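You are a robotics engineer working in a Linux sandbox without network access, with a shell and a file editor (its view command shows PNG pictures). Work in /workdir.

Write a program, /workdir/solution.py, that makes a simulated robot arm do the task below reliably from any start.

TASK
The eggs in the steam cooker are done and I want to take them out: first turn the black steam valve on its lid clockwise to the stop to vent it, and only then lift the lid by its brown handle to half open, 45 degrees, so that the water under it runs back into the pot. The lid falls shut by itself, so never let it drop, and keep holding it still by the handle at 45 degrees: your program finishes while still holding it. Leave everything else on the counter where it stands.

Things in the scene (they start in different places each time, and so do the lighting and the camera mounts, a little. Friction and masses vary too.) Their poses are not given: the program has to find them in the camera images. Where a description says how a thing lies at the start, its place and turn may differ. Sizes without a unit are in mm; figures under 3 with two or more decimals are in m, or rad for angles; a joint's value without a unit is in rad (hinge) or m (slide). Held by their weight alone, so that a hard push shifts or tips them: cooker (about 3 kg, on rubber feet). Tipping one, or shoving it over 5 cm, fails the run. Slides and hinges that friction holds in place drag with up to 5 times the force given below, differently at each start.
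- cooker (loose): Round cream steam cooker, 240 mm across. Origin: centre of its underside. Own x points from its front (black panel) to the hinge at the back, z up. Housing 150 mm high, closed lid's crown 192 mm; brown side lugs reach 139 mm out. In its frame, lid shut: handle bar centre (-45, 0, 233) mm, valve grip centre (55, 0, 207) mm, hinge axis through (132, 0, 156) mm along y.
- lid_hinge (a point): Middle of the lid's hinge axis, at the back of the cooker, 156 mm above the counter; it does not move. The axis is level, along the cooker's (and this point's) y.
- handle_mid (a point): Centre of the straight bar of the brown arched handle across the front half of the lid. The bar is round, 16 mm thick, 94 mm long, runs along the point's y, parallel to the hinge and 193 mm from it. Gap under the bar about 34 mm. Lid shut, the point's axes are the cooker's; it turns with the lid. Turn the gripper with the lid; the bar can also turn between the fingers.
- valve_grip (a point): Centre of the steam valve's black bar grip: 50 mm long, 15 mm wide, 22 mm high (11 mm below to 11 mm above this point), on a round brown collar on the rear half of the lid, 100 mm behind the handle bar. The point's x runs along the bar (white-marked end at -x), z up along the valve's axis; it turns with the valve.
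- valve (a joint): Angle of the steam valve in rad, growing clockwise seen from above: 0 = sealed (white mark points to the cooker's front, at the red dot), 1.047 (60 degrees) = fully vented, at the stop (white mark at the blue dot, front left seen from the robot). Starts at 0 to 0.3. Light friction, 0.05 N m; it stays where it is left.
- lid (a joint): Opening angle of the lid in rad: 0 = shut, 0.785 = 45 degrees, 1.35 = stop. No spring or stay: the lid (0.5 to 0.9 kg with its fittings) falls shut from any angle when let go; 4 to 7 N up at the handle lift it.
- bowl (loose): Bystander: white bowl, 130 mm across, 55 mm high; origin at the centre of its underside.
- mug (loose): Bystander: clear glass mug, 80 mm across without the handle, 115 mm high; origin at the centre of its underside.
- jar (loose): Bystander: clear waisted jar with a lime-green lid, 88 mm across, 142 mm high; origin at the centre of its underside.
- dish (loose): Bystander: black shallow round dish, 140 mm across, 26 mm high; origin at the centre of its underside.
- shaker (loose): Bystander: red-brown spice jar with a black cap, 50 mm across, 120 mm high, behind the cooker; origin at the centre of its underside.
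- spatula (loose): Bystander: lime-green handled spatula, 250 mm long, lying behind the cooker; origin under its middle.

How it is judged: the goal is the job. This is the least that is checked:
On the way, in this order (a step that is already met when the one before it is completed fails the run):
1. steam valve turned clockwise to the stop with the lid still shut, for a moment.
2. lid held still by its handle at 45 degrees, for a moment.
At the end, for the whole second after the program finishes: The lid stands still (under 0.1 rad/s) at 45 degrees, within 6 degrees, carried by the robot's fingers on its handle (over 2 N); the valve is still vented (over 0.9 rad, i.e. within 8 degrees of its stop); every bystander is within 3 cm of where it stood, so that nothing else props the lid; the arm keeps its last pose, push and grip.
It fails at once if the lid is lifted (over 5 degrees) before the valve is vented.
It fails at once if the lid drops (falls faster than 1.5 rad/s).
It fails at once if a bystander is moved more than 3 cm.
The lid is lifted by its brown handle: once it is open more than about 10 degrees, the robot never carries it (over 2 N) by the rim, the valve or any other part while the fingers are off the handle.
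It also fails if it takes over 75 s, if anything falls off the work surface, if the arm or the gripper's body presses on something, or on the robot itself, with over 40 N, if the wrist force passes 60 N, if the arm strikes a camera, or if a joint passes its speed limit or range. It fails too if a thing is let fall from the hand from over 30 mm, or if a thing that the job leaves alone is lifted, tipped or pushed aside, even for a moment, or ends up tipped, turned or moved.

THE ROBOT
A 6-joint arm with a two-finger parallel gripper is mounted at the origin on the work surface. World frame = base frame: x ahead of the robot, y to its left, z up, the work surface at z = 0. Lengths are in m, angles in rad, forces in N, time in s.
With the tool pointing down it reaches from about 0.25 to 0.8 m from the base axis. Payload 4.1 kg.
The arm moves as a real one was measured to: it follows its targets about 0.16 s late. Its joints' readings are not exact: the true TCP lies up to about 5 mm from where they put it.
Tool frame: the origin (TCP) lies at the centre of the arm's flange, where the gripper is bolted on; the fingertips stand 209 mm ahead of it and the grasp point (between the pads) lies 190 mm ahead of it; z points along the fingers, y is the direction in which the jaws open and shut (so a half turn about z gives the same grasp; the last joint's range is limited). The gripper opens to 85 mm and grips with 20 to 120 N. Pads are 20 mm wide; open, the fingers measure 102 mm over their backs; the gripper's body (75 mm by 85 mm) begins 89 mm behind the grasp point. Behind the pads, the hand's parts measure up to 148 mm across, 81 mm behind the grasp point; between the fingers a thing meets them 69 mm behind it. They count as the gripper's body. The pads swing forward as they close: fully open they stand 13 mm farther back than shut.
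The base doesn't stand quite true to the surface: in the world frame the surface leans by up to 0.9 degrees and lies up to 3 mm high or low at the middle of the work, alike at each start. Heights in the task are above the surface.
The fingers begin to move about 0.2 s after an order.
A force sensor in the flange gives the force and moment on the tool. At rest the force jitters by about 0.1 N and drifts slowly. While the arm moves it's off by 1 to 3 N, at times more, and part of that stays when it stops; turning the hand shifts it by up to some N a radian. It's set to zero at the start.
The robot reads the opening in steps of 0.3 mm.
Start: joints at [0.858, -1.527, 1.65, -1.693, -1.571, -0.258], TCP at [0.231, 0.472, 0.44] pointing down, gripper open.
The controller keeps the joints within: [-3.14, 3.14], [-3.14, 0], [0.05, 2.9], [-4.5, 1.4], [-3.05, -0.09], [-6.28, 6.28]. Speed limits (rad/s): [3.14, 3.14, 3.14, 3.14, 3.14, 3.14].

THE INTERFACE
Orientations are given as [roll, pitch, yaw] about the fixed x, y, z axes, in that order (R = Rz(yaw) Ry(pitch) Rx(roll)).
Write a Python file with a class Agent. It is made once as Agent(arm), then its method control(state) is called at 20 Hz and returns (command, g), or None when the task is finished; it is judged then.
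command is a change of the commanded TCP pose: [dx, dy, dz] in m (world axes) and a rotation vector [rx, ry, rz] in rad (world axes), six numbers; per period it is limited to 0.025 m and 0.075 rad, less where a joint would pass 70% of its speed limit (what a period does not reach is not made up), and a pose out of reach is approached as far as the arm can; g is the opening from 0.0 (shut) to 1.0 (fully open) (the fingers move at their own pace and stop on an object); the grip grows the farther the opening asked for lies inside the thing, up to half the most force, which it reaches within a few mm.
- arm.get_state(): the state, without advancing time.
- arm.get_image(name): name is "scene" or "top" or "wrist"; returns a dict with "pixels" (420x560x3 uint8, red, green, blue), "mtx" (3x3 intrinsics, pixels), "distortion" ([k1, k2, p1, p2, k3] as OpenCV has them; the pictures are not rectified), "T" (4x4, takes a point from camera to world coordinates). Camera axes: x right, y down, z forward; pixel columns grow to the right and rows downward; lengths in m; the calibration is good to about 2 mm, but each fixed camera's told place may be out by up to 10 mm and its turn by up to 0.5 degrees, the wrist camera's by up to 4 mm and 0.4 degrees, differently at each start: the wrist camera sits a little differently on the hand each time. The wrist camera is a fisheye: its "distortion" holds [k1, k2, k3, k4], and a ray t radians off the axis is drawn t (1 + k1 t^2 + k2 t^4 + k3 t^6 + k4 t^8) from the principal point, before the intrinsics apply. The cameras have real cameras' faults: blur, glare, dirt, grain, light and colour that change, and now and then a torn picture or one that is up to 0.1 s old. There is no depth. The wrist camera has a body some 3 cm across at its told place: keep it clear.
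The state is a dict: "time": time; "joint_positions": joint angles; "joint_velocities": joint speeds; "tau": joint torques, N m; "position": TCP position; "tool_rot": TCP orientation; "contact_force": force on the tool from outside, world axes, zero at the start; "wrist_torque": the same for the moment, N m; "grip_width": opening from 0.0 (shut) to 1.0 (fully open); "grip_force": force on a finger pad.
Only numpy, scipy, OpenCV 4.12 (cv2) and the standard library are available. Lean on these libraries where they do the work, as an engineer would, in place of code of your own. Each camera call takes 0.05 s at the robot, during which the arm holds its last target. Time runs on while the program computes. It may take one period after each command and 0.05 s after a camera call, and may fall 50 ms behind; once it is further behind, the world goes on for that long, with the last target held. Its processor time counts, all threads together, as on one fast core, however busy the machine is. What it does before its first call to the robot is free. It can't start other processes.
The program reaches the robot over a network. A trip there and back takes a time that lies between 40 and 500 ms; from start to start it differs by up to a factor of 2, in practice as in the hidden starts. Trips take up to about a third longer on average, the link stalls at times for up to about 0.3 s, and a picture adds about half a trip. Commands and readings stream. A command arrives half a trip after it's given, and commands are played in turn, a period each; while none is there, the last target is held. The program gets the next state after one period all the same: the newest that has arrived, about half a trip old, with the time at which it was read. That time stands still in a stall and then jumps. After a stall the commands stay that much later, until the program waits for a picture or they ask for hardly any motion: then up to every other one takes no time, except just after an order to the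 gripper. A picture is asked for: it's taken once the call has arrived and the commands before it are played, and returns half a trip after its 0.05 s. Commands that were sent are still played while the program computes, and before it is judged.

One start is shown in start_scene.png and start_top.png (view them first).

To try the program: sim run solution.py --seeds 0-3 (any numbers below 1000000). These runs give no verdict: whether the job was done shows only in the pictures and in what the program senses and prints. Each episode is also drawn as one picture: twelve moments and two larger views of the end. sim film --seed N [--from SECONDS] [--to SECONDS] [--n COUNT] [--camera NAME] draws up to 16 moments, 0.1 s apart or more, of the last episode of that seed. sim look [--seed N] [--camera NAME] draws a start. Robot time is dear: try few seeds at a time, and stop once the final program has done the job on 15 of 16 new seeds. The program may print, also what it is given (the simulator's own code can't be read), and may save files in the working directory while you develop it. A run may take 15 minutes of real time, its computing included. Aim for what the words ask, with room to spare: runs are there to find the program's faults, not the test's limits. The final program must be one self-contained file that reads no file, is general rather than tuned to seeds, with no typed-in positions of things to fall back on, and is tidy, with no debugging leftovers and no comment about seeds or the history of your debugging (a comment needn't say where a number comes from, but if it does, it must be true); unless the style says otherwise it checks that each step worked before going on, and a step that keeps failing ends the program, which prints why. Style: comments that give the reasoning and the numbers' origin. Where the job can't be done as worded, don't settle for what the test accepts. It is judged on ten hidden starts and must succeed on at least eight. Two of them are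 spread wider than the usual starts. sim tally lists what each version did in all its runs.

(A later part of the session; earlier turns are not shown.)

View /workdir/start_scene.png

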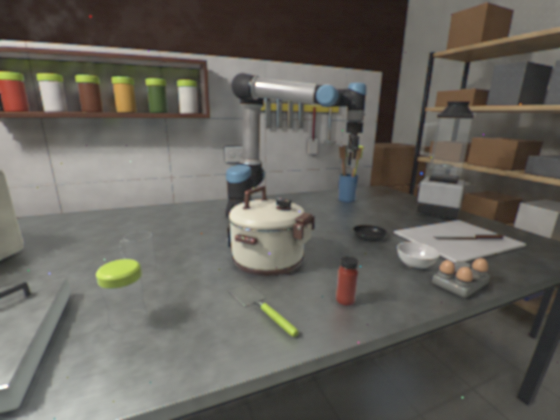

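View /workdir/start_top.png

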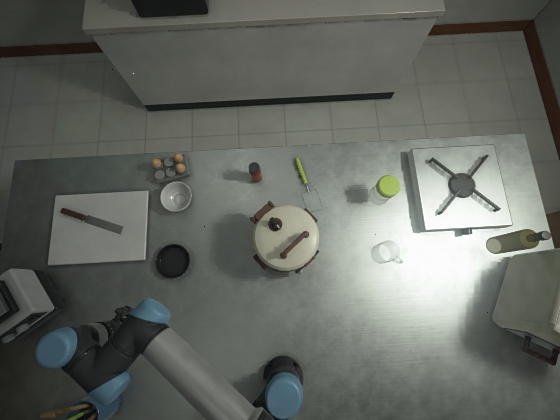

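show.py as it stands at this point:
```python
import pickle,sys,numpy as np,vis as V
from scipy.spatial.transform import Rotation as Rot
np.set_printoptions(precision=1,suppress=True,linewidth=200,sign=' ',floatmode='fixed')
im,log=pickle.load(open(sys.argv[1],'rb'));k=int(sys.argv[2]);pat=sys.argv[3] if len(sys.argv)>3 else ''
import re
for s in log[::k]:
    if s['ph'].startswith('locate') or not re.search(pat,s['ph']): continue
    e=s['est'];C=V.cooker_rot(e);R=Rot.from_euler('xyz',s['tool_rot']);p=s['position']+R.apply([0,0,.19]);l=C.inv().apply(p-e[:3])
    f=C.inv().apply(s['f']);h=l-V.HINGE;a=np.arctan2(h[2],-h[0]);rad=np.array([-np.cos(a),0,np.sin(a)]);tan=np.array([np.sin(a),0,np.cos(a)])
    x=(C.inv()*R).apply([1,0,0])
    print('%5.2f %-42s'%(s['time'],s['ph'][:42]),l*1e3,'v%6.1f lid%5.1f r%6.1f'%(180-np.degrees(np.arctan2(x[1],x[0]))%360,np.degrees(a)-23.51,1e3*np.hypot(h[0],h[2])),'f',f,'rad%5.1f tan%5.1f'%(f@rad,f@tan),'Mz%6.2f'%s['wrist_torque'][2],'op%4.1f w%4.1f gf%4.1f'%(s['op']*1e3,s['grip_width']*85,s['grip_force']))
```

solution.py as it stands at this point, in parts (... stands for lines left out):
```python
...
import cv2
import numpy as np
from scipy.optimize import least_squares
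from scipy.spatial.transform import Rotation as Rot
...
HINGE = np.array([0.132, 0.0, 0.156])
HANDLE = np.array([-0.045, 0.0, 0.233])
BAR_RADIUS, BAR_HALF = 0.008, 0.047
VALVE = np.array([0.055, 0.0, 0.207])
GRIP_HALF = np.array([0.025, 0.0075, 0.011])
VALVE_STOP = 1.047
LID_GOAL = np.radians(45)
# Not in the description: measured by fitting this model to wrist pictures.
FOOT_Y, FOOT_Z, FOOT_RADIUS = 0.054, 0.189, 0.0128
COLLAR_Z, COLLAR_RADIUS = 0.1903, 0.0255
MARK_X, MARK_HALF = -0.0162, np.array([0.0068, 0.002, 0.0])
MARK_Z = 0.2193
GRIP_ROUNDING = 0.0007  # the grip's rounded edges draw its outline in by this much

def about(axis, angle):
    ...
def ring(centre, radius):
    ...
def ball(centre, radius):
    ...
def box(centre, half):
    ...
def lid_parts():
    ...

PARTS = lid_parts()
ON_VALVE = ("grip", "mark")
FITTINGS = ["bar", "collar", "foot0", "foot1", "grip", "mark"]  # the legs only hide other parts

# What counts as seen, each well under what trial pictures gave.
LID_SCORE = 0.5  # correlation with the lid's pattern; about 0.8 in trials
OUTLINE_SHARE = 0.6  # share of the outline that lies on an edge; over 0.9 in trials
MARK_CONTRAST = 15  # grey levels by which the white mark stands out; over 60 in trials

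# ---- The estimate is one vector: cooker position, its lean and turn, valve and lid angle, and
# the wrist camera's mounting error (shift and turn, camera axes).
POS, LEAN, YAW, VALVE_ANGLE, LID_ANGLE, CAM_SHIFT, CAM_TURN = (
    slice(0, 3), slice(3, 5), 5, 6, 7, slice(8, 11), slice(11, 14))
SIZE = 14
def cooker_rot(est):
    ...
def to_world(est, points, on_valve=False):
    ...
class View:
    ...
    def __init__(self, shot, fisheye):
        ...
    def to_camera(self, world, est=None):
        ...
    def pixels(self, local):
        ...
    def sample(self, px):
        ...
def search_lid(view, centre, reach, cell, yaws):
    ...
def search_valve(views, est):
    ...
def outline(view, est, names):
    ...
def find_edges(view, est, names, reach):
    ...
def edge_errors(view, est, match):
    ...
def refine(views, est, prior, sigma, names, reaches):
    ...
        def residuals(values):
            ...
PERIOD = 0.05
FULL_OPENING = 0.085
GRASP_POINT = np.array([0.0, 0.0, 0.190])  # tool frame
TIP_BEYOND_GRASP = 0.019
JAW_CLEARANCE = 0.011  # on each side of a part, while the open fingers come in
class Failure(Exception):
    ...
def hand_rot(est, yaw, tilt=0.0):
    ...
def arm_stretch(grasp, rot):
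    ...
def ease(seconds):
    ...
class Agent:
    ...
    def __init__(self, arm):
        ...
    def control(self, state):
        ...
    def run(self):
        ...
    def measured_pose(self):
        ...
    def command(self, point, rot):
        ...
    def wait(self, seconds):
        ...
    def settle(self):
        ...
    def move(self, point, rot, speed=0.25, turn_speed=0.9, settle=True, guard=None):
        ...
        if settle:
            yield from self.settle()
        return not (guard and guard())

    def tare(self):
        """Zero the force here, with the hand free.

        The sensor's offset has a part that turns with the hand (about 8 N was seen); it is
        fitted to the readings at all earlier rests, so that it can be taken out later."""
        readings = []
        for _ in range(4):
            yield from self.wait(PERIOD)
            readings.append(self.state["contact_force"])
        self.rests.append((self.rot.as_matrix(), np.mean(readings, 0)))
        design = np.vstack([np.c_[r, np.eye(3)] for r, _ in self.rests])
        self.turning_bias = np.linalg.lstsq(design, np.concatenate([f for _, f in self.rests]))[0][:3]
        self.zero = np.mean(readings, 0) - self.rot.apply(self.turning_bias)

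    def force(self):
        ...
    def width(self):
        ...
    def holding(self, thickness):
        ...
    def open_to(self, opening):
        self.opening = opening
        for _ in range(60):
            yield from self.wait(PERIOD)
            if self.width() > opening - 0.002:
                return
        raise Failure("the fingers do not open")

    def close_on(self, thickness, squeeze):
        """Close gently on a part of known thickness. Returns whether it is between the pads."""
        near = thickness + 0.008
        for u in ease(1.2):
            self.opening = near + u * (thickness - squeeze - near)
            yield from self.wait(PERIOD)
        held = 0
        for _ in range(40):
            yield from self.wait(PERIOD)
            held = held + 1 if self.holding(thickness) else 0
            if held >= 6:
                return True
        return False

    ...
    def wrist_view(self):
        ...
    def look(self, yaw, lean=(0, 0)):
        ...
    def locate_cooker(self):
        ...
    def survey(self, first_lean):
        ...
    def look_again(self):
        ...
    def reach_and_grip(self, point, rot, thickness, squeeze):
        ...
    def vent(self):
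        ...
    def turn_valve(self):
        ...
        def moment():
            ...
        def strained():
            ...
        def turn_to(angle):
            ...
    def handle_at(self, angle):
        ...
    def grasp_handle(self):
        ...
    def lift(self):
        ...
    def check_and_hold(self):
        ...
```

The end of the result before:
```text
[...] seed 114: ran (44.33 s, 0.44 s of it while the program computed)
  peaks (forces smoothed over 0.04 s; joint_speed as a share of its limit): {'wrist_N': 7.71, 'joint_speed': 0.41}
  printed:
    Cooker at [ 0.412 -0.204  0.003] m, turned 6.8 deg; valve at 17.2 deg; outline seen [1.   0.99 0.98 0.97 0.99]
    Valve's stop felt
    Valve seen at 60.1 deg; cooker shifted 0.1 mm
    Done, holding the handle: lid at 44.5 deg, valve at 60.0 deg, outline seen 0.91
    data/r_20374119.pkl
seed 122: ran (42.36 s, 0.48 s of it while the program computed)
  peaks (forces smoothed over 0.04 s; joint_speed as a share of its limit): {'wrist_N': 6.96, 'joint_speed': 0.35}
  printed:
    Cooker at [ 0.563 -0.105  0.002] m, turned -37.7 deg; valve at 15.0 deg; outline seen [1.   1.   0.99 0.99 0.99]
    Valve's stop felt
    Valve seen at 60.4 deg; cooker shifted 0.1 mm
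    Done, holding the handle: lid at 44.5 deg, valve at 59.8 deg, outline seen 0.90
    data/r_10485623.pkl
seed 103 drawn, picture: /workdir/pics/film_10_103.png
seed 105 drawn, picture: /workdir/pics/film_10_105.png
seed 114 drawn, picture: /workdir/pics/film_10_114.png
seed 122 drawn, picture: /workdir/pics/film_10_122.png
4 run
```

```bash
cd /workdir; python3 show.py data/r_6075788.pkl 9 'lift|check' | cut -c1-6,50-; echo; python3 show.py data/r_10485623.pkl 9 'lift|check|turn_v'| cut -c1-6,50-; python3 - <<'E'
import pickle,numpy as np,solution as V
for f in ('6075788','15914801','20374119','10485623'):
    im,log=pickle.load(open(f'data/r_{f}.pkl','rb'));e=log[-1]['est'].copy();e[7]=0
    t=np.array([s['time'] for s in log]);print(np.round(e[3:5],4),np.round(e[8:11]*1e3,1),'gap',np.diff(t).max(), 'w score',V.search_lid(V.View(im[2],True),e[:2],.06,.002,[e[5]])[0])
E
```

View /workdir/pics/film_10_122.png

```text
31.41 [-45.0  -0.0 233.3] v  90.0 lid  0.1 r 193.2 f [-2.7  2.3  4.8] rad  4.4 tan  3.3 Mz  0.38 op10.0 w11.8 gf59.0
31.87 [-45.1   0.0 233.4] v  90.0 lid  0.1 r 193.2 f [-1.7  0.2 -0.6] rad  1.3 tan -1.2 Mz  0.16 op10.0 w11.8 gf58.8
32.30 [-43.7   0.1 236.4] v  90.0 lid  1.1 r 193.3 f [ 0.3 -1.5 -5.3] rad -2.5 tan -4.7 Mz -0.04 op10.0 w11.8 gf58.8
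32.76 [-40.2   0.1 243.7] v  90.0 lid  3.5 r 193.3 f [ 1.1 -1.5 -5.3] rad -3.4 tan -4.2 Mz  0.03 op10.0 w11.8 gf58.8
33.22 [-34.7   0.1 253.7] v  90.0 lid  6.9 r 193.2 f [-0.2  0.3 -4.3] rad -2.0 tan -3.8 Mz  0.14 op10.0 w11.8 gf58.8
33.65 [-27.5   0.1 265.0] v  90.0 lid 10.8 r 193.2 f [-0.0  0.1 -5.3] rad -3.0 tan -4.4 Mz  0.12 op10.0 w11.8 gf58.8
34.12 [-17.7   0.2 278.0] v  90.0 lid 15.7 r 193.1 f [ 0.7  0.7 -4.6] rad -3.4 tan -3.1 Mz  0.13 op10.0 w11.8 gf58.8
34.57 [ -6.6   0.3 290.5] v  90.0 lid 20.6 r 193.1 f [-0.3  2.3 -3.7] rad -2.3 tan -2.9 Mz  0.09 op10.0 w11.8 gf58.9
35.02 [   5.9    0.3  302.2] v  90.0 lid 25.7 r 193.1 f [-0.6  1.9 -4.9] rad -3.3 tan -3.7 Mz  0.04 op10.0 w11.8 gf58.8
35.46 [  18.6    0.4  312.3] v  90.0 lid 30.5 r 193.1 f [-1.2  2.4 -4.8] rad -3.2 tan -3.7 Mz -0.06 op10.0 w11.8 gf58.9
35.92 [  31.6    0.5  321.0] v  90.0 lid 35.2 r 193.1 f [-0.8  2.8 -4.4] rad -3.3 tan -2.9 Mz -0.13 op10.0 w11.8 gf58.9
36.33 [  42.1    0.6  327.0] v  90.0 lid 38.8 r 193.1 f [-0.8  3.4 -4.0] rad -3.1 tan -2.6 Mz -0.20 op10.0 w11.8 gf58.9
36.81 [  52.3    0.7  332.0] v  90.0 lid 42.1 r 193.2 f [-0.6  3.8 -4.2] rad -3.6 tan -2.3 Mz -0.28 op10.0 w11.8 gf58.9
37.27 [  58.8    0.8  334.8] v  90.0 lid 44.2 r 193.2 f [-0.5  3.3 -3.0] rad -2.6 tan -1.6 Mz -0.32 op10.0 w11.8 gf58.9
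37.70 [  61.1    0.8  335.7] v  90.0 lid 45.0 r 193.2 f [-0.5  2.7 -4.1] rad -3.6 tan -2.0 Mz -0.26 op10.0 w11.8 gf58.9
38.16 [  61.2    0.8  335.8] v  90.0 lid 45.0 r 193.2 f [-0.2  1.9 -4.3] rad -4.0 tan -1.8 Mz -0.15 op10.0 w11.8 gf58.9
38.60 [  61.2    0.8  335.8] v  90.0 lid 45.0 r 193.2 f [-0.3  1.5 -4.3] rad -3.9 tan -1.8 Mz -0.09 op10.0 w11.8 gf58.9
39.04 [  61.2    0.8  335.8] v  90.0 lid 45.0 r 193.2 f [ 0.0  1.5 -4.5] rad -4.2 tan -1.6 Mz -0.07 op10.0 w11.8 gf58.9

19.52 [  55.0    0.1  220.1] v  14.9 lid 16.3 r 100.2 f [ 0.2  1.2  1.6] rad  0.9 tan  1.4 Mz  0.13 op13.0 w13.4 gf21.9
19.95 [  55.0    0.1  220.1] v  15.0 lid 16.3 r 100.2 f [ 0.3  0.8  1.4] rad  0.7 tan  1.2 Mz  0.17 op13.0 w13.4 gf21.9
20.38 [  55.0    0.1  220.1] v  21.9 lid 16.3 r 100.2 f [-0.3  0.4  1.0] rad  0.9 tan  0.6 Mz  0.24 op13.0 w13.4 gf22.0
20.85 [  55.0    0.0  220.1] v  39.0 lid 16.3 r 100.2 f [-0.1 -0.0  1.5] rad  1.0 tan  1.1 Mz  0.26 op13.0 w13.4 gf22.0
21.32 [  55.0    0.0  220.1] v  53.8 lid 16.3 r 100.2 f [-1.0 -0.5  2.0] rad  2.1 tan  0.9 Mz  0.22 op13.0 w13.4 gf22.0
21.73 [  55.0    0.0  220.1] v  56.9 lid 16.3 r 100.2 f [-1.2 -0.1  2.2] rad  2.3 tan  0.9 Mz  0.24 op13.0 w13.4 gf22.0
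22.23 [  55.0    0.0  220.1] v  58.6 lid 16.3 r 100.2 f [-1.1  0.0  1.9] rad  2.1 tan  0.7 Mz  0.23 op13.0 w13.4 gf22.0
22.65 [  54.9    0.0  220.1] v  61.4 lid 16.3 r 100.3 f [-1.4 -0.6  2.1] rad  2.4 tan  0.7 Mz  0.43 op13.0 w13.4 gf23.2
32.02 [-45.1   0.0 233.3] v  90.0 lid  0.1 r 193.2 f [-4.4 -1.1  3.6] rad  5.4 tan  1.5 Mz -0.12 op10.0 w11.8 gf58.8
32.49 [-44.5   0.0 234.9] v  90.0 lid  0.6 r 193.3 f [ 0.8  1.0 -6.1] rad -3.2 tan -5.2 Mz  0.17 op10.0 w11.8 gf58.8
32.93 [-41.6   0.0 241.0] v  90.0 lid  2.6 r 193.3 f [ 1.7  1.4 -6.5] rad -4.4 tan -5.1 Mz  0.19 op10.0 w11.8 gf58.8
33.38 [-36.9   0.1 250.0] v  90.0 lid  5.6 r 193.3 f [ 0.3  0.3 -6.1] rad -3.2 tan -5.2 Mz  0.16 op10.0 w11.8 gf58.9
33.83 [-29.9   0.2 261.5] v  90.0 lid  9.6 r 193.3 f [-0.3  0.5 -6.5] rad -3.3 tan -5.7 Mz  0.15 op10.0 w11.8 gf58.9
34.28 [-21.1   0.2 273.9] v  90.0 lid 14.1 r 193.3 f [-0.7  0.9 -4.3] rad -2.1 tan -3.9 Mz  0.13 op10.0 w11.8 gf59.0
34.72 [-10.9   0.3 286.2] v  90.0 lid 18.8 r 193.3 f [-1.5  1.9 -5.0] rad -2.3 tan -4.6 Mz  0.10 op10.0 w11.8 gf59.0
35.14 [   0.5    0.4  297.7] v  90.0 lid 23.6 r 193.3 f [-1.7  1.8 -4.8] rad -2.3 tan -4.5 Mz  0.06 op10.0 w11.8 gf59.0
35.62 [  14.3    0.5  309.4] v  90.0 lid 29.0 r 193.3 f [-2.2  2.1 -4.6] rad -2.3 tan -4.6 Mz -0.01 op10.0 w11.8 gf59.0
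36.09 [  27.6    0.6  318.8] v  90.0 lid 33.8 r 193.4 f [-2.3  2.2 -3.5] rad -1.7 tan -3.8 Mz -0.09 op10.0 w11.8 gf59.0
36.46 [  37.3    0.7  324.7] v  90.0 lid 37.2 r 193.4 f [-2.2  3.0 -5.1] rad -3.4 tan -4.4 Mz -0.14 op10.0 w11.8 gf59.0
36.99 [  48.6    0.8  330.6] v  90.0 lid 41.0 r 193.5 f [-1.7  3.0 -3.7] rad -2.6 tan -3.1 Mz -0.20 op10.0 w11.8 gf59.0
37.44 [  56.3    0.8  334.1] v  90.0 lid 43.5 r 193.6 f [-2.3  3.3 -2.8] rad -1.7 tan -3.2 Mz -0.22 op10.0 w11.8 gf59.1
37.86 [  60.2    0.9  335.8] v  90.0 lid 44.7 r 193.6 f [-2.1  2.9 -2.3] rad -1.4 tan -2.8 Mz -0.25 op10.0 w11.8 gf59.1
38.34 [  60.9    0.9  336.1] v  90.0 lid 44.9 r 193.6 f [-1.8  2.2 -3.9] rad -2.9 tan -3.1 Mz -0.20 op10.0 w11.8 gf59.0
38.77 [  60.9    1.0  336.1] v  90.0 lid 44.9 r 193.6 f [-1.9  2.3 -4.1] rad -3.1 tan -3.3 Mz -0.19 op10.0 w11.8 gf59.0
39.23 [  60.9    1.0  336.1] v  90.0 lid 44.9 r 193.6 f [-1.7  2.2 -4.1] rad -3.2 tan -3.0 Mz -0.18 op10.0 w11.8 gf59.0
39.62 [  60.9    1.0  336.1] v  90.0 lid 44.9 r 193.6 f [-1.9  1.7 -4.1] rad -3.1 tan -3.3 Mz -0.15 op10.0 w11.8 gf59.0
[-0.0124 -0.004 ] [-2.  -0.8 -2. ] gap 0.8333000000000013 w score 0.8356130123138428
[-0.0132 -0.0029] [-2.9  0.8  0.3] gap 0.8 w score 0.8459330201148987
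[-0.0168 -0.0005] [-0.3  0.1 -3. ] gap 0.9417 w score 0.8195661902427673
[-0.0145 -0.002 ] [-1.   0.1 -2.7] gap 0.75 w score 0.8257297277450562
```

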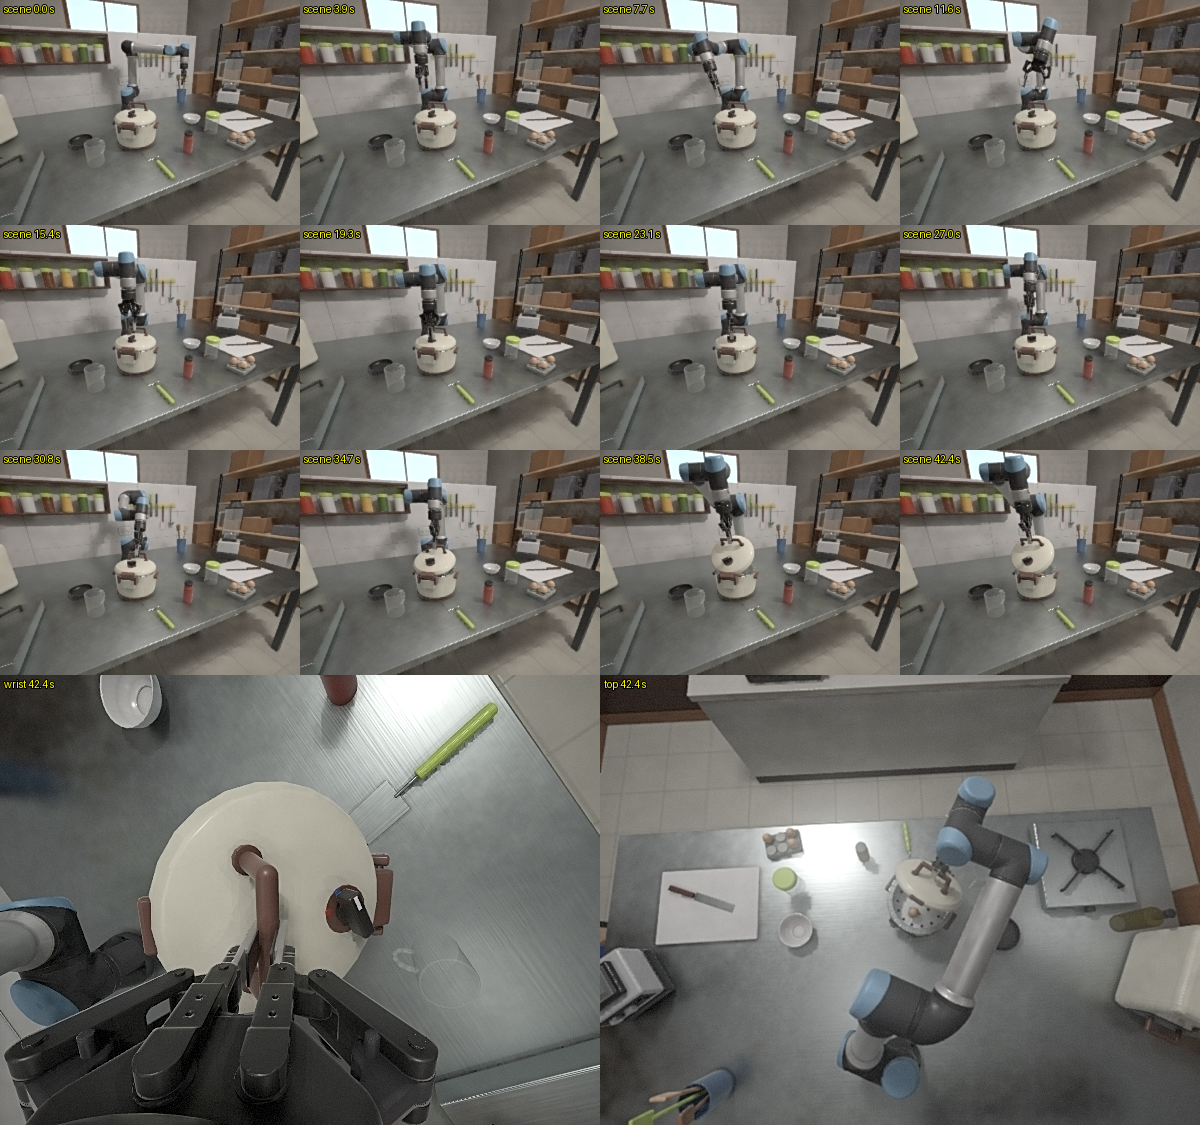

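```bash
cd /workdir; sed -i 's/over 0.9 in trials/about 0.9 or more in trials/; s/# Not in the description: measured by fitting this model to wrist pictures./# Not in the description: measured by fitting this model to wrist pictures of three starts./' vis.py
python3 - <<'E'
s=open('/workdir/agent.py').read()
s=s.replace("(about 8 N was seen)","(up to about 8 N was seen)")
s=s.replace('''    def close_on(self, thickness, squeeze):''','''    def close_on(self, thickness, squeeze):''')
s=s.replace('''            if held >= 6:
''','''            if held >= 6:  # 0.3 s of steady grip
''')
open('/workdir/agent.py','w').write(s)
E
cat vis.py agent.py > solution.py; sed -n 1,75p solution.py; sed -n 215,345p solution.py; awk 'length>110' solution.py
```

```bash
cd /workdir; sim run solution.py --seeds 2000-2007
```

```text
"""Vent a steam cooker's valve, then lift its lid to 45 degrees by the handle and hold it there.

1. The top camera finds the lid roughly. Five wrist pictures then fix the cooker's pose, the
   valve's angle and the wrist camera's own mounting error, by fitting the fittings' outline.
2. The valve is turned until the wrist feels its stop, and is checked in a picture.
3. The handle is gripped and swung about the hinge; a last picture checks the result.
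"""
import cv2
import numpy as np
from scipy.optimize import least_squares
from scipy.spatial.transform import Rotation as Rot

cv2.setNumThreads(1)  # all threads' time is charged, so more would gain nothing

# ---- The cooker in its own frame, lid shut (m, rad), from the task's description.
HINGE = np.array([0.132, 0.0, 0.156])
HANDLE = np.array([-0.045, 0.0, 0.233])
BAR_RADIUS, BAR_HALF = 0.008, 0.047
VALVE = np.array([0.055, 0.0, 0.207])
GRIP_HALF = np.array([0.025, 0.0075, 0.011])
VALVE_STOP = 1.047
LID_GOAL = np.radians(45)
# Not in the description: measured by fitting this model to wrist pictures of three starts.
FOOT_Y, FOOT_Z, FOOT_RADIUS = 0.054, 0.189, 0.0128
COLLAR_Z, COLLAR_RADIUS = 0.1903, 0.0255
MARK_X, MARK_HALF = -0.0162, np.array([0.0068, 0.002, 0.0])
MARK_Z = 0.2193
GRIP_ROUNDING = 0.0007  # the grip's rounded edges draw its outline in by this much


def about(axis, angle):
    return Rot.from_euler(axis, angle)


def ring(centre, radius):
    a = np.linspace(0, 2 * np.pi, 24, endpoint=False)
    return centre + radius * np.c_[np.cos(a), np.sin(a), 0 * a]


def ball(centre, radius):
    return np.vstack([ring(centre + [0, 0, radius * np.sin(e)], radius * np.cos(e))
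                      for e in np.radians(np.arange(-75, 76, 15))])


def box(centre, half):
    return centre + half * np.array([[x, y, z] for x in (-1, 1) for y in (-1, 1) for z in (-1, 1)])


def lid_parts():
    """The fittings as convex point sets: name -> points, valve at angle 0."""
    ends = [HANDLE + [0, s * BAR_HALF, 0] for s in (-1, 1)]
    feet = [np.array([HANDLE[0], s * FOOT_Y, FOOT_Z]) for s in (-1, 1)]
    parts = {"bar": np.vstack([ball(e, BAR_RADIUS) for e in ends]),
             "collar": ring(np.array([VALVE[0], 0, COLLAR_Z]), COLLAR_RADIUS),
             "grip": box(VALVE, GRIP_HALF - GRIP_ROUNDING),
             "mark": box(np.array([VALVE[0] + MARK_X, 0, MARK_Z]), MARK_HALF)}
    for i in (0, 1):
        parts[f"leg{i}"] = np.vstack([ring(ends[i], BAR_RADIUS / 2), ring(feet[i], BAR_RADIUS)])
        parts[f"foot{i}"] = ring(feet[i], FOOT_RADIUS)
    return parts


PARTS = lid_parts()
ON_VALVE = ("grip", "mark")
FITTINGS = ["bar", "collar", "foot0", "foot1", "grip", "mark"]  # the legs only hide other parts

# What counts as seen, each well under what trial pictures gave.
LID_SCORE = 0.5  # correlation with the lid's pattern; about 0.8 in trials
OUTLINE_SHARE = 0.6  # share of the outline that lies on an edge; about 0.9 or more in trials
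MARK_CONTRAST = 15  # grey levels by which the white mark stands out; over 60 in trials

# ---- The estimate is one vector: cooker position, its lean and turn, valve and lid angle, and
# the wrist camera's mounting error (shift and turn, camera axes).
POS, LEAN, YAW, VALVE_ANGLE, LID_ANGLE, CAM_SHIFT, CAM_TURN = (
    slice(0, 3), slice(3, 5), 5, 6, 7, slice(8, 11), slice(11, 14))
def edge_errors(view, est, match):
    points, on_valve, edges, normal, _ = match
    px = view.pixels(view.to_camera(to_world(est, points, on_valve), est))
    return np.sum((px - edges) * normal, 1)


def refine(views, est, prior, sigma, names, reaches):
    """Fit the model's outline to the edges in all views. Entries with sigma 0 stay fixed.

    Returns the estimate and, per view, the share of the outline that lies on an edge."""
    est, free = est.copy(), sigma > 0
    for reach in reaches:
        matches = [find_edges(v, est, names, reach) for v in views]
        scale = max(0.7, reach / 4)

        def residuals(values):
            est[free] = values
            e = np.concatenate([edge_errors(v, est, m) for v, m in zip(views, matches)])
            # Cauchy loss on the edges alone, so that shadows and glints don't pull. Neighbouring
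            # points err alike, so each counts as if good to 2 pixels only.
            e = np.sign(e) * scale * np.sqrt(np.log1p((e / scale) ** 2))
            return np.r_[e / 2.0, (values - prior[free]) / sigma[free]]

        est[free] = least_squares(residuals, est[free], x_scale=sigma[free], max_nfev=6, ftol=1e-3).x
    return est, np.array([np.sum(np.abs(edge_errors(v, est, m)) < 1.5) / m[-1]
                          for v, m in zip(views, matches)])


# ---- The robot.
PERIOD = 0.05
FULL_OPENING = 0.085
GRASP_POINT = np.array([0.0, 0.0, 0.190])  # tool frame
TIP_BEYOND_GRASP = 0.019
JAW_CLEARANCE = 0.011  # on each side of a part, while the open fingers come in


class Failure(Exception):
    """A step did not work and cannot be made to."""


def hand_rot(est, yaw, tilt=0.0):
    """Fingers down on the cooker, tool x at `yaw` from its x, flange leaning `tilt` to its back."""
    return cooker_rot(est) * about("y", tilt) * about("z", yaw) * about("x", np.pi)


def arm_stretch(grasp, rot):
    """Distance from shoulder to first wrist joint, of 0.817 m when the elbow is straight.

    The lengths are a UR5e's; they reproduce this arm's TCP from its joint readings."""
    along = rot.apply([0, 0, 1])
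    wrist = grasp - along * (GRASP_POINT[2] + 0.0996)
    heading = np.arctan2(wrist[1], wrist[0]) - np.arcsin(0.1333 / np.hypot(*wrist[:2]))
    side = np.array([-np.sin(heading), np.cos(heading), 0])
    link = np.cross(side, along)
    return np.linalg.norm(wrist - 0.1333 * side + 0.0997 * link / np.linalg.norm(link) - [0, 0, 0.1625])


def ease(seconds):
    """Progress from 0 to 1, a value per period, starting and ending at rest."""
    u = np.linspace(0, 1, max(2, int(seconds / PERIOD)) + 1)[1:]
    return u * u * (3 - 2 * u)


class Agent:
    """The job is written as a generator that yields one command per control period."""

    def __init__(self, arm):
        self.arm = arm
        self.job = self.run()
        self.opening = FULL_OPENING
        self.rests = []  # (tool rotation, force reading) wherever the free hand stood still

    def control(self, state):
        self.state = state
        try:
            return next(self.job, None)
        except Failure as why:
            print(f"Stopped at {state['time']:.1f} s: {why}")
            return None

    def run(self):
        # The commanded pose is kept here, as the grasp point and the tool's rotation.
        self.point, self.rot = self.measured_pose()
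        yield from self.locate_cooker()
        yield from self.vent()
        yield from self.grasp_handle()
        yield from self.lift()
        yield from self.check_and_hold()

    # ---- Motion and force.

    def measured_pose(self):
        rot = Rot.from_euler("xyz", self.state["tool_rot"])
        return self.state["position"] + rot.apply(GRASP_POINT), rot

    def command(self, point, rot):
        shift = point - rot.apply(GRASP_POINT) - (self.point - self.rot.apply(GRASP_POINT))
        turn = (rot * self.rot.inv()).as_rotvec()
        self.point, self.rot = point, rot
        return np.r_[shift, turn], float(np.clip(self.opening / FULL_OPENING, 0, 1))

    def wait(self, seconds):
        for _ in range(round(seconds / PERIOD)):
            yield self.command(self.point, self.rot)

    def settle(self):
        """Wait until the delayed readings show the arm at its target."""
        for _ in range(60):
            yield from self.wait(PERIOD)
            point, rot = self.measured_pose()
            gap, turn = np.linalg.norm(point - self.point), (rot * self.rot.inv()).magnitude()
            slack = 5 if self.state["grip_force"] > 1 else 1  # a loaded arm gives a little
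            if gap < slack * 3e-4 and turn < slack * 1e-3:
                return
        if gap > 0.005 or turn > 0.02:
            # Part of a command was cut off (reach or joint speed): go on from where the arm is.
            self.point, self.rot = point, rot

    def move(self, point, rot, speed=0.25, turn_speed=0.9, settle=True, guard=None):
        """Straight line at the given mean speeds. Stops and returns False if `guard` trips."""
        start, start_rot = self.point, self.rot
        turn = (rot * start_rot.inv()).as_rotvec()
        # Peaks are 1.5 times the means, which keeps them under the limits per period.
        seconds = 0.4 + max(np.linalg.norm(point - start) / speed, np.linalg.norm(turn) / turn_speed)
        for u in ease(seconds):
            if guard and guard():
                return False
            yield self.command(start + u * (point - start), Rot.from_rotvec(u * turn) * start_rot)
        if settle:
            yield from self.settle()
        return not (guard and guard())
```

```text
seed 2000: ran (40.87 s, 0.24 s of it while the program computed)
  peaks (forces smoothed over 0.04 s; joint_speed as a share of its limit): {'wrist_N': 7.8, 'joint_speed': 0.38}
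  printed:
    Cooker at [ 0.582  0.119 -0.001] m, turned 28.6 deg; valve at 10.5 deg; outline seen [0.95 0.99 0.96 0.97 0.98]
    Valve's stop felt
    Valve seen at 60.0 deg; cooker shifted 0.1 mm
    Done, holding the handle: lid at 44.7 deg, valve at 58.4 deg, outline seen 0.81
seed 2001: ran (42.52 s, 0.33 s of it while the program computed)
  peaks (forces smoothed over 0.04 s; joint_speed as a share of its limit): {'wrist_N': 6.17, 'joint_speed': 0.4}
  printed:
    Cooker at [ 0.582 -0.001  0.001] m, turned 41.4 deg; valve at 3.8 deg; outline seen [0.98 0.99 0.99 0.98 0.98]
    Valve's stop felt
    Valve seen at 60.3 deg; cooker shifted 0.0 mm
    Done, holding the handle: lid at 44.7 deg, valve at 59.8 deg, outline seen 0.84
seed 2002: ran (39.62 s, 0.18 s of it while the program computed)
  peaks (forces smoothed over 0.04 s; joint_speed as a share of its limit): {'wrist_N': 6.83, 'joint_speed': 0.32}
  printed:
    Cooker at [ 0.482  0.063 -0.001] m, turned -24.6 deg; valve at 12.1 deg; outline seen [0.99 0.99 0.99 0.98 0.98]
    Valve's stop felt
    Valve seen at 60.3 deg; cooker shifted 0.1 mm
    Done, holding the handle: lid at 44.6 deg, valve at 60.3 deg, outline seen 0.91
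seed 2003: ran (40.28 s, 0.17 s of it while the program computed)
  peaks (forces smoothed over 0.04 s; joint_speed as a share of its limit): {'wrist_N': 7.57, 'joint_speed': 0.35}
  printed:
    Cooker at [ 0.559 -0.014  0.   ] m, turned 8.9 deg; valve at 0.3 deg; outline seen [0.98 0.98 0.99 0.98 0.99]
    Valve's stop felt
    Valve seen at 60.5 deg; cooker shifted 0.0 mm
    Done, holding the handle: lid at 44.6 deg, valve at 59.8 deg, outline seen 0.90
seed 2004: ran (42.47 s, 0.15 s of it while the program computed)
  peaks (forces smoothed over 0.04 s; joint_speed as a share of its limit): {'wrist_N': 8.4, 'joint_speed': 0.38}
  printed:
    Cooker at [ 0.567 -0.143  0.002] m, turned -11.1 deg; valve at 9.5 deg; outline seen [0.98 0.98 0.98 0.98 0.98]
    Valve's stop felt
    Valve seen at 59.6 deg; cooker shifted 0.0 mm
    Done, holding the handle: lid at 44.7 deg, valve at 58.5 deg, outline seen 0.83
seed 2005: ran (39.7 s, 0.09 s of it while the program computed)
  peaks (forces smoothed over 0.04 s; joint_speed as a share of its limit): {'wrist_N': 7.58, 'joint_speed': 0.4}
  printed:
    Cooker at [ 0.505 -0.051  0.001] m, turned 33.6 deg; valve at 15.1 deg; outline seen [1.   0.97 0.98 0.96 0.99]
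    Valve's stop felt
    Valve seen at 59.9 deg; cooker shifted 0.1 mm
    Done, holding the handle: lid at 44.6 deg, valve at 59.3 deg, outline seen 0.88
seed 2006: ran (41.59 s, 0.3 s of it while the program computed)
  peaks (forces smoothed over 0.04 s; joint_speed as a share of its limit): {'wrist_N': 8.22, 'joint_speed': 0.36}
  printed:
    Cooker at [ 0.477  0.112 -0.002] m, turned 15.2 deg; valve at 13.1 deg; outline seen [0.99 0.99 0.98 0.98 0.99]
    Valve's stop felt
    Valve seen at 60.5 deg; cooker shifted 0.0 mm
    Done, holding the handle: lid at 44.6 deg, valve at 60.6 deg, outline seen 0.93
seed 2007: ran (41.78 s, 0.19 s of it while the program computed)
  peaks (forces smoothed over 0.04 s; joint_speed as a share of its limit): {'wrist_N': 7.23, 'joint_speed': 0.31}
  printed:
    Cooker at [ 0.497 -0.059  0.001] m, turned -19.7 deg; valve at 8.1 deg; outline seen [1.   0.98 0.98 0.99 1.  ]
    Valve's stop felt
    Valve seen at 59.7 deg; cooker shifted 0.1 mm
    Done, holding the handle: lid at 44.5 deg, valve at 59.7 deg, outline seen 0.93
seed 2000 drawn, picture: /workdir/pics/film_18_2000.png
seed 2001 drawn, picture: /workdir/pics/film_18_2001.png
seed 2002 drawn, picture: /workdir/pics/film_18_2002.png
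seed 2003 drawn, picture: /workdir/pics/film_18_2003.png
seed 2004 drawn, picture: /workdir/pics/film_18_2004.png
seed 2005 drawn, picture: /workdir/pics/film_18_2005.png
seed 2006 drawn, picture: /workdir/pics/film_18_2006.png
seed 2007 drawn, picture: /workdir/pics/film_18_2007.png
8 run
```

```bash
cd /workdir; sim run solution.py --seeds 2008-2015 | grep -v drawn; python3 - <<'E'
import cv2,glob,numpy as np
o=[]
for s in range(2000,2016):
    I=cv2.imread(sorted(glob.glob(f'pics/film_*_{s}.png'))[-1]); o.append(np.hstack([I[:225,:300],I[450:675,900:]]))
cv2.imwrite('m.png',np.vstack([np.hstack(o[i:i+3]) if i<15 else np.hstack([o[15],o[0]*0,o[0]*0]) for i in range(0,16,3)]))
E
```

View /workdir/m.png

```text
seed 2008: ran (42.17 s, 0.33 s of it while the program computed)
  peaks (forces smoothed over 0.04 s; joint_speed as a share of its limit): {'wrist_N': 6.29, 'joint_speed': 0.33}
  printed:
    Cooker at [ 0.549  0.163 -0.002] m, turned -20.2 deg; valve at 17.1 deg; outline seen [0.99 0.98 0.98 0.98 0.98]
    Valve's stop felt
    Valve seen at 60.1 deg; cooker shifted 0.1 mm
    Done, holding the handle: lid at 44.5 deg, valve at 59.3 deg, outline seen 0.90
seed 2009: ran (40.66 s, 0.37 s of it while the program computed)
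  peaks (forces smoothed over 0.04 s; joint_speed as a share of its limit): {'wrist_N': 7.55, 'joint_speed': 0.33}
  printed:
    Cooker at [ 0.487  0.062 -0.001] m, turned -0.9 deg; valve at 17.1 deg; outline seen [0.99 0.99 0.97 0.99 0.98]
    Valve's stop felt
    Valve seen at 60.2 deg; cooker shifted 0.0 mm
    Done, holding the handle: lid at 44.6 deg, valve at 59.8 deg, outline seen 0.91
seed 2010: ran (39.69 s, 0.27 s of it while the program computed)
  peaks (forces smoothed over 0.04 s; joint_speed as a share of its limit): {'wrist_N': 6.55, 'joint_speed': 0.34}
  printed:
    Cooker at [ 0.531 -0.094  0.001] m, turned -43.9 deg; valve at 0.3 deg; outline seen [0.98 0.99 0.99 0.99 0.97]
    Valve's stop felt
    Valve seen at 59.3 deg; cooker shifted 0.1 mm
    Done, holding the handle: lid at 44.8 deg, valve at 58.9 deg, outline seen 0.82
seed 2011: ran (39.99 s, 0.32 s of it while the program computed)
  peaks (forces smoothed over 0.04 s; joint_speed as a share of its limit): {'wrist_N': 7.68, 'joint_speed': 0.31}
  printed:
    Cooker at [ 0.488 -0.139  0.002] m, turned -19.3 deg; valve at 7.5 deg; outline seen [0.98 0.99 0.98 0.98 0.98]
    Valve's stop felt
    Valve seen at 60.1 deg; cooker shifted 0.1 mm
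    Done, holding the handle: lid at 44.7 deg, valve at 59.4 deg, outline seen 0.89
seed 2012: ran (40.15 s, 0.14 s of it while the program computed)
  peaks (forces smoothed over 0.04 s; joint_speed as a share of its limit): {'wrist_N': 8.68, 'joint_speed': 0.35}
  printed:
    Cooker at [ 0.426 -0.211  0.003] m, turned -30.2 deg; valve at 0.6 deg; outline seen [1.   0.99 0.98 0.98 0.99]
    Valve's stop felt
    Valve seen at 60.6 deg; cooker shifted 0.1 mm
    Done, holding the handle: lid at 44.5 deg, valve at 60.1 deg, outline seen 0.88
seed 2013: ran (42.14 s, 0.15 s of it while the program computed)
  peaks (forces smoothed over 0.04 s; joint_speed as a share of its limit): {'wrist_N': 10.08, 'joint_speed': 0.41}
  printed:
    Cooker at [ 0.46  -0.048  0.001] m, turned 23.0 deg; valve at 2.3 deg; outline seen [1.   0.99 0.98 0.98 1.  ]
    Valve's stop felt
    Valve seen at 59.9 deg; cooker shifted 0.1 mm
    Done, holding the handle: lid at 44.7 deg, valve at 59.3 deg, outline seen 0.93
seed 2014: ran (39.77 s, 0.35 s of it while the program computed)
  peaks (forces smoothed over 0.04 s; joint_speed as a share of its limit): {'wrist_N': 7.33, 'joint_speed': 0.33}
  printed:
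    Cooker at [ 0.522  0.101 -0.001] m, turned 3.3 deg; valve at 10.9 deg; outline seen [0.99 0.99 1.   0.99 0.98]
    Valve's stop felt
    Valve seen at 60.4 deg; cooker shifted 0.1 mm
    Done, holding the handle: lid at 44.7 deg, valve at 59.8 deg, outline seen 0.89
seed 2015: ran (39.48 s, 0.26 s of it while the program computed)
  peaks (forces smoothed over 0.04 s; joint_speed as a share of its limit): {'wrist_N': 7.74, 'joint_speed': 0.38}
  printed:
    Cooker at [ 0.504  0.015 -0.   ] m, turned 24.2 deg; valve at 9.5 deg; outline seen [0.98 0.99 0.98 0.97 0.98]
    Valve's stop felt
    Valve seen at 59.8 deg; cooker shifted 0.0 mm
    Done, holding the handle: lid at 44.6 deg, valve at 59.6 deg, outline seen 0.80
8 run
```

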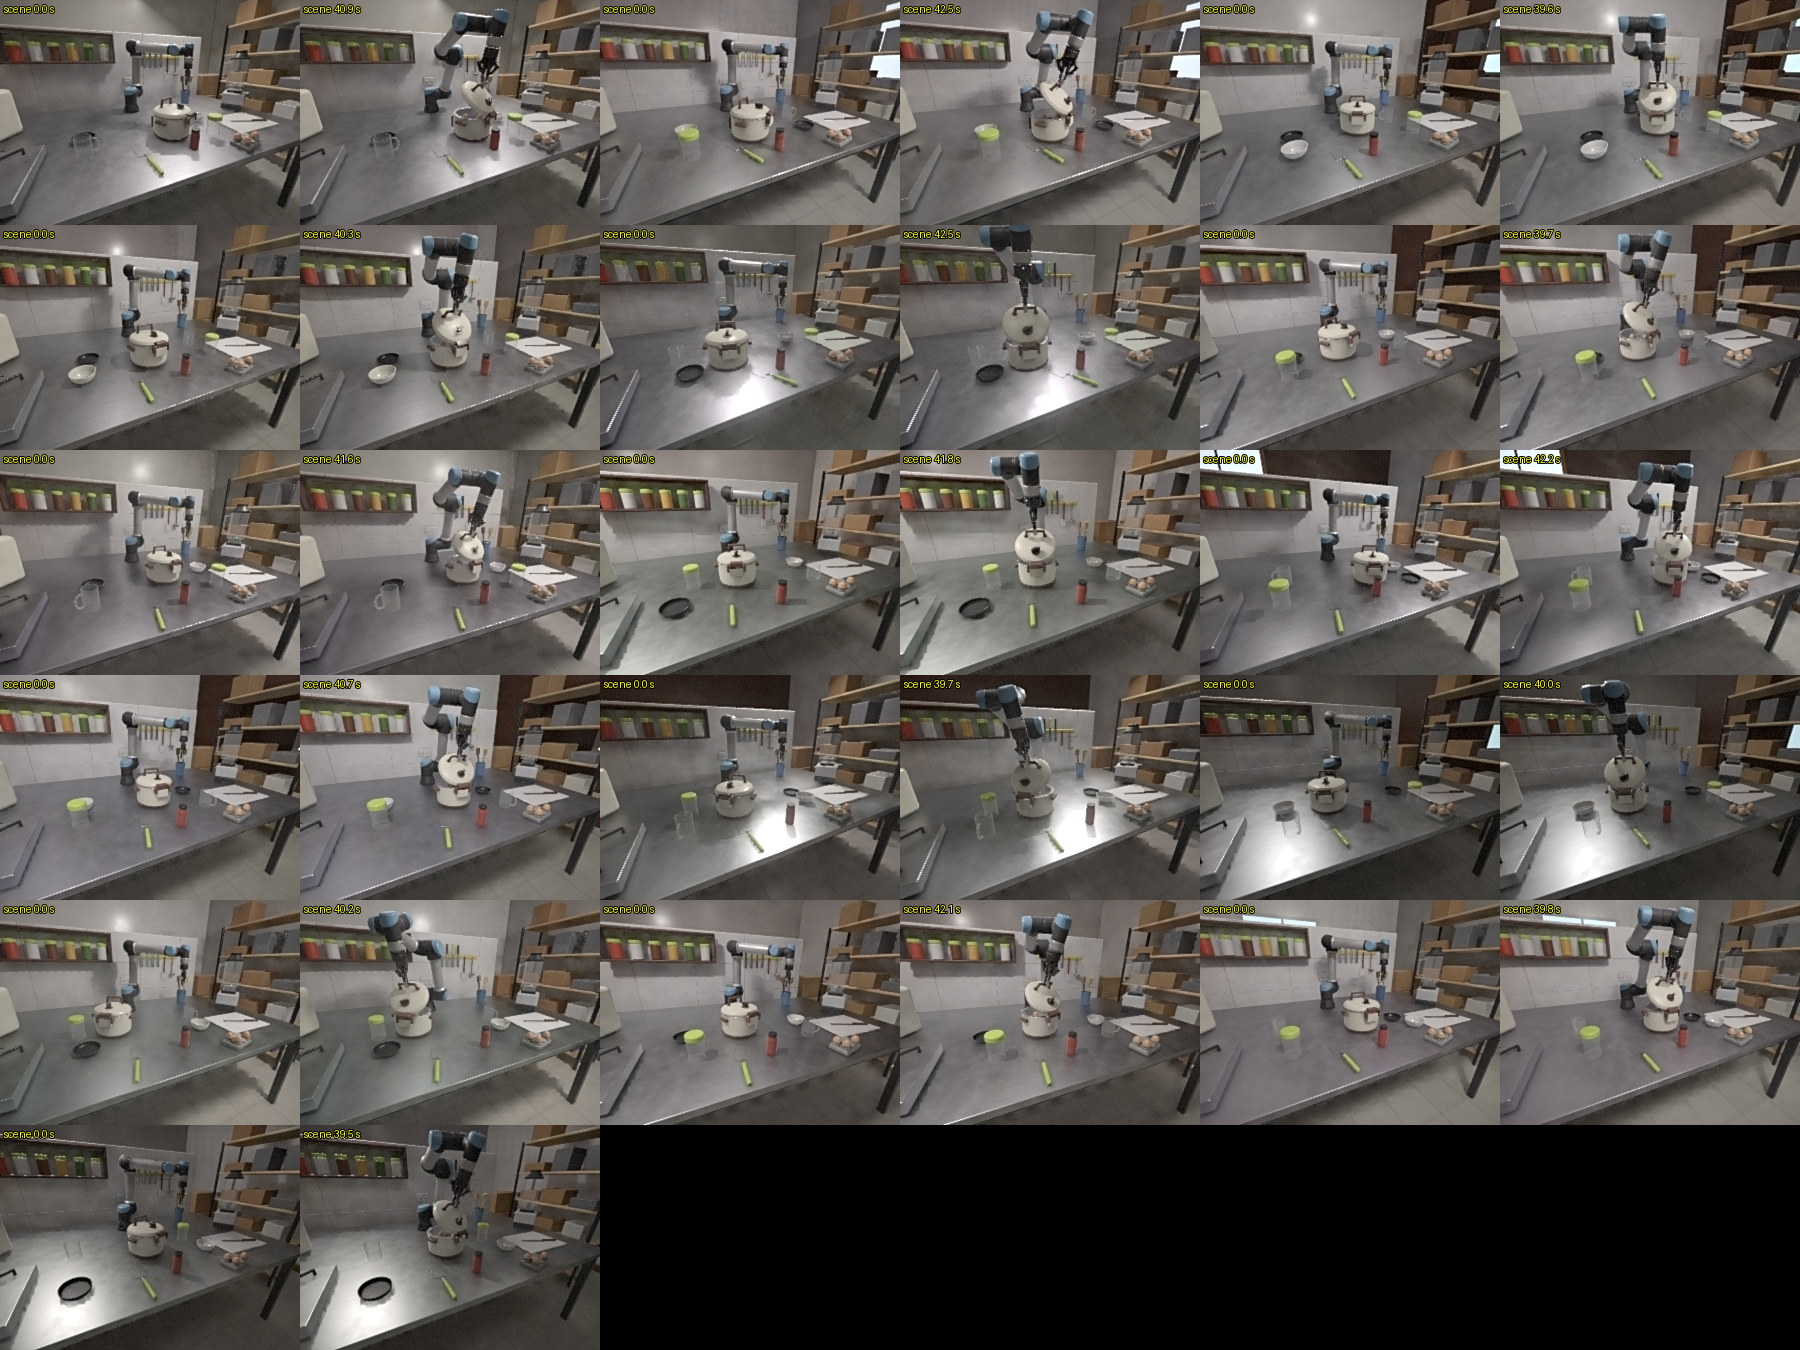

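```bash
cd /workdir; sim tally; cp solution.py /tmp/tested.py; sed -i 's/about 0.9 or more in trials/0.8 or more in trials/' solution.py
python3 -c "
import ast;print('same code:',ast.dump(ast.parse(open('solution.py').read()))==ast.dump(ast.parse(open('/tmp/tested.py').read())))"
mkdir -p /tmp/dev; mv data looks.txt m.png m2.png $(ls *.py | grep -v solution.py) /tmp/dev; rm -rf __pycache__; ls; grep -n "print(\|open(" solution.py
```

```text
version 1, probe.py: 1 runs, on seeds 0; peak wrist force 0 N, highest fall 0 mm, largest shift of a thing to be left alone 0 mm
version 2, p2.py: 3 runs, on seeds 1-2,4; peak wrist force 1 N, highest fall 0 mm, largest shift of a thing to be left alone 0 mm
version 3, dev.py: 1 runs, on seeds 4; peak wrist force 5 N, highest fall 0 mm, largest shift of a thing to be left alone 0 mm
version 4, dev.py: 1 runs, on seeds 5; peak wrist force 8 N, highest fall 0 mm, largest shift of a thing to be left alone 0 mm
version 5, dev.py: 4 runs, on seeds 103,105,114,122; peak wrist force 8 N, highest fall 0 mm, largest shift of a thing to be left alone 0 mm
version 6, solution.py as it stands: 16 runs, on seeds 2000-2015; peak wrist force 10 N, highest fall 0 mm, largest shift of a thing to be left alone 0 mm
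same code: True
pics
solution.py
start_scene.png
start_top.png
292:            print(f"Stopped at {state['time']:.1f} s: {why}")
458:        print(f"Cooker at {self.est[POS].round(3)} m, turned {np.degrees(self.est[YAW]):.1f} deg; "
475:                print(f"Valve seen at {np.degrees(est[VALVE_ANGLE]):.1f} deg; cooker shifted "
494:        print("Missed the grip; backing out")
508:                print("Valve's stop felt" if felt else "Valve's stop not felt")
611:                print(f"Done, holding the handle: {report}")
```

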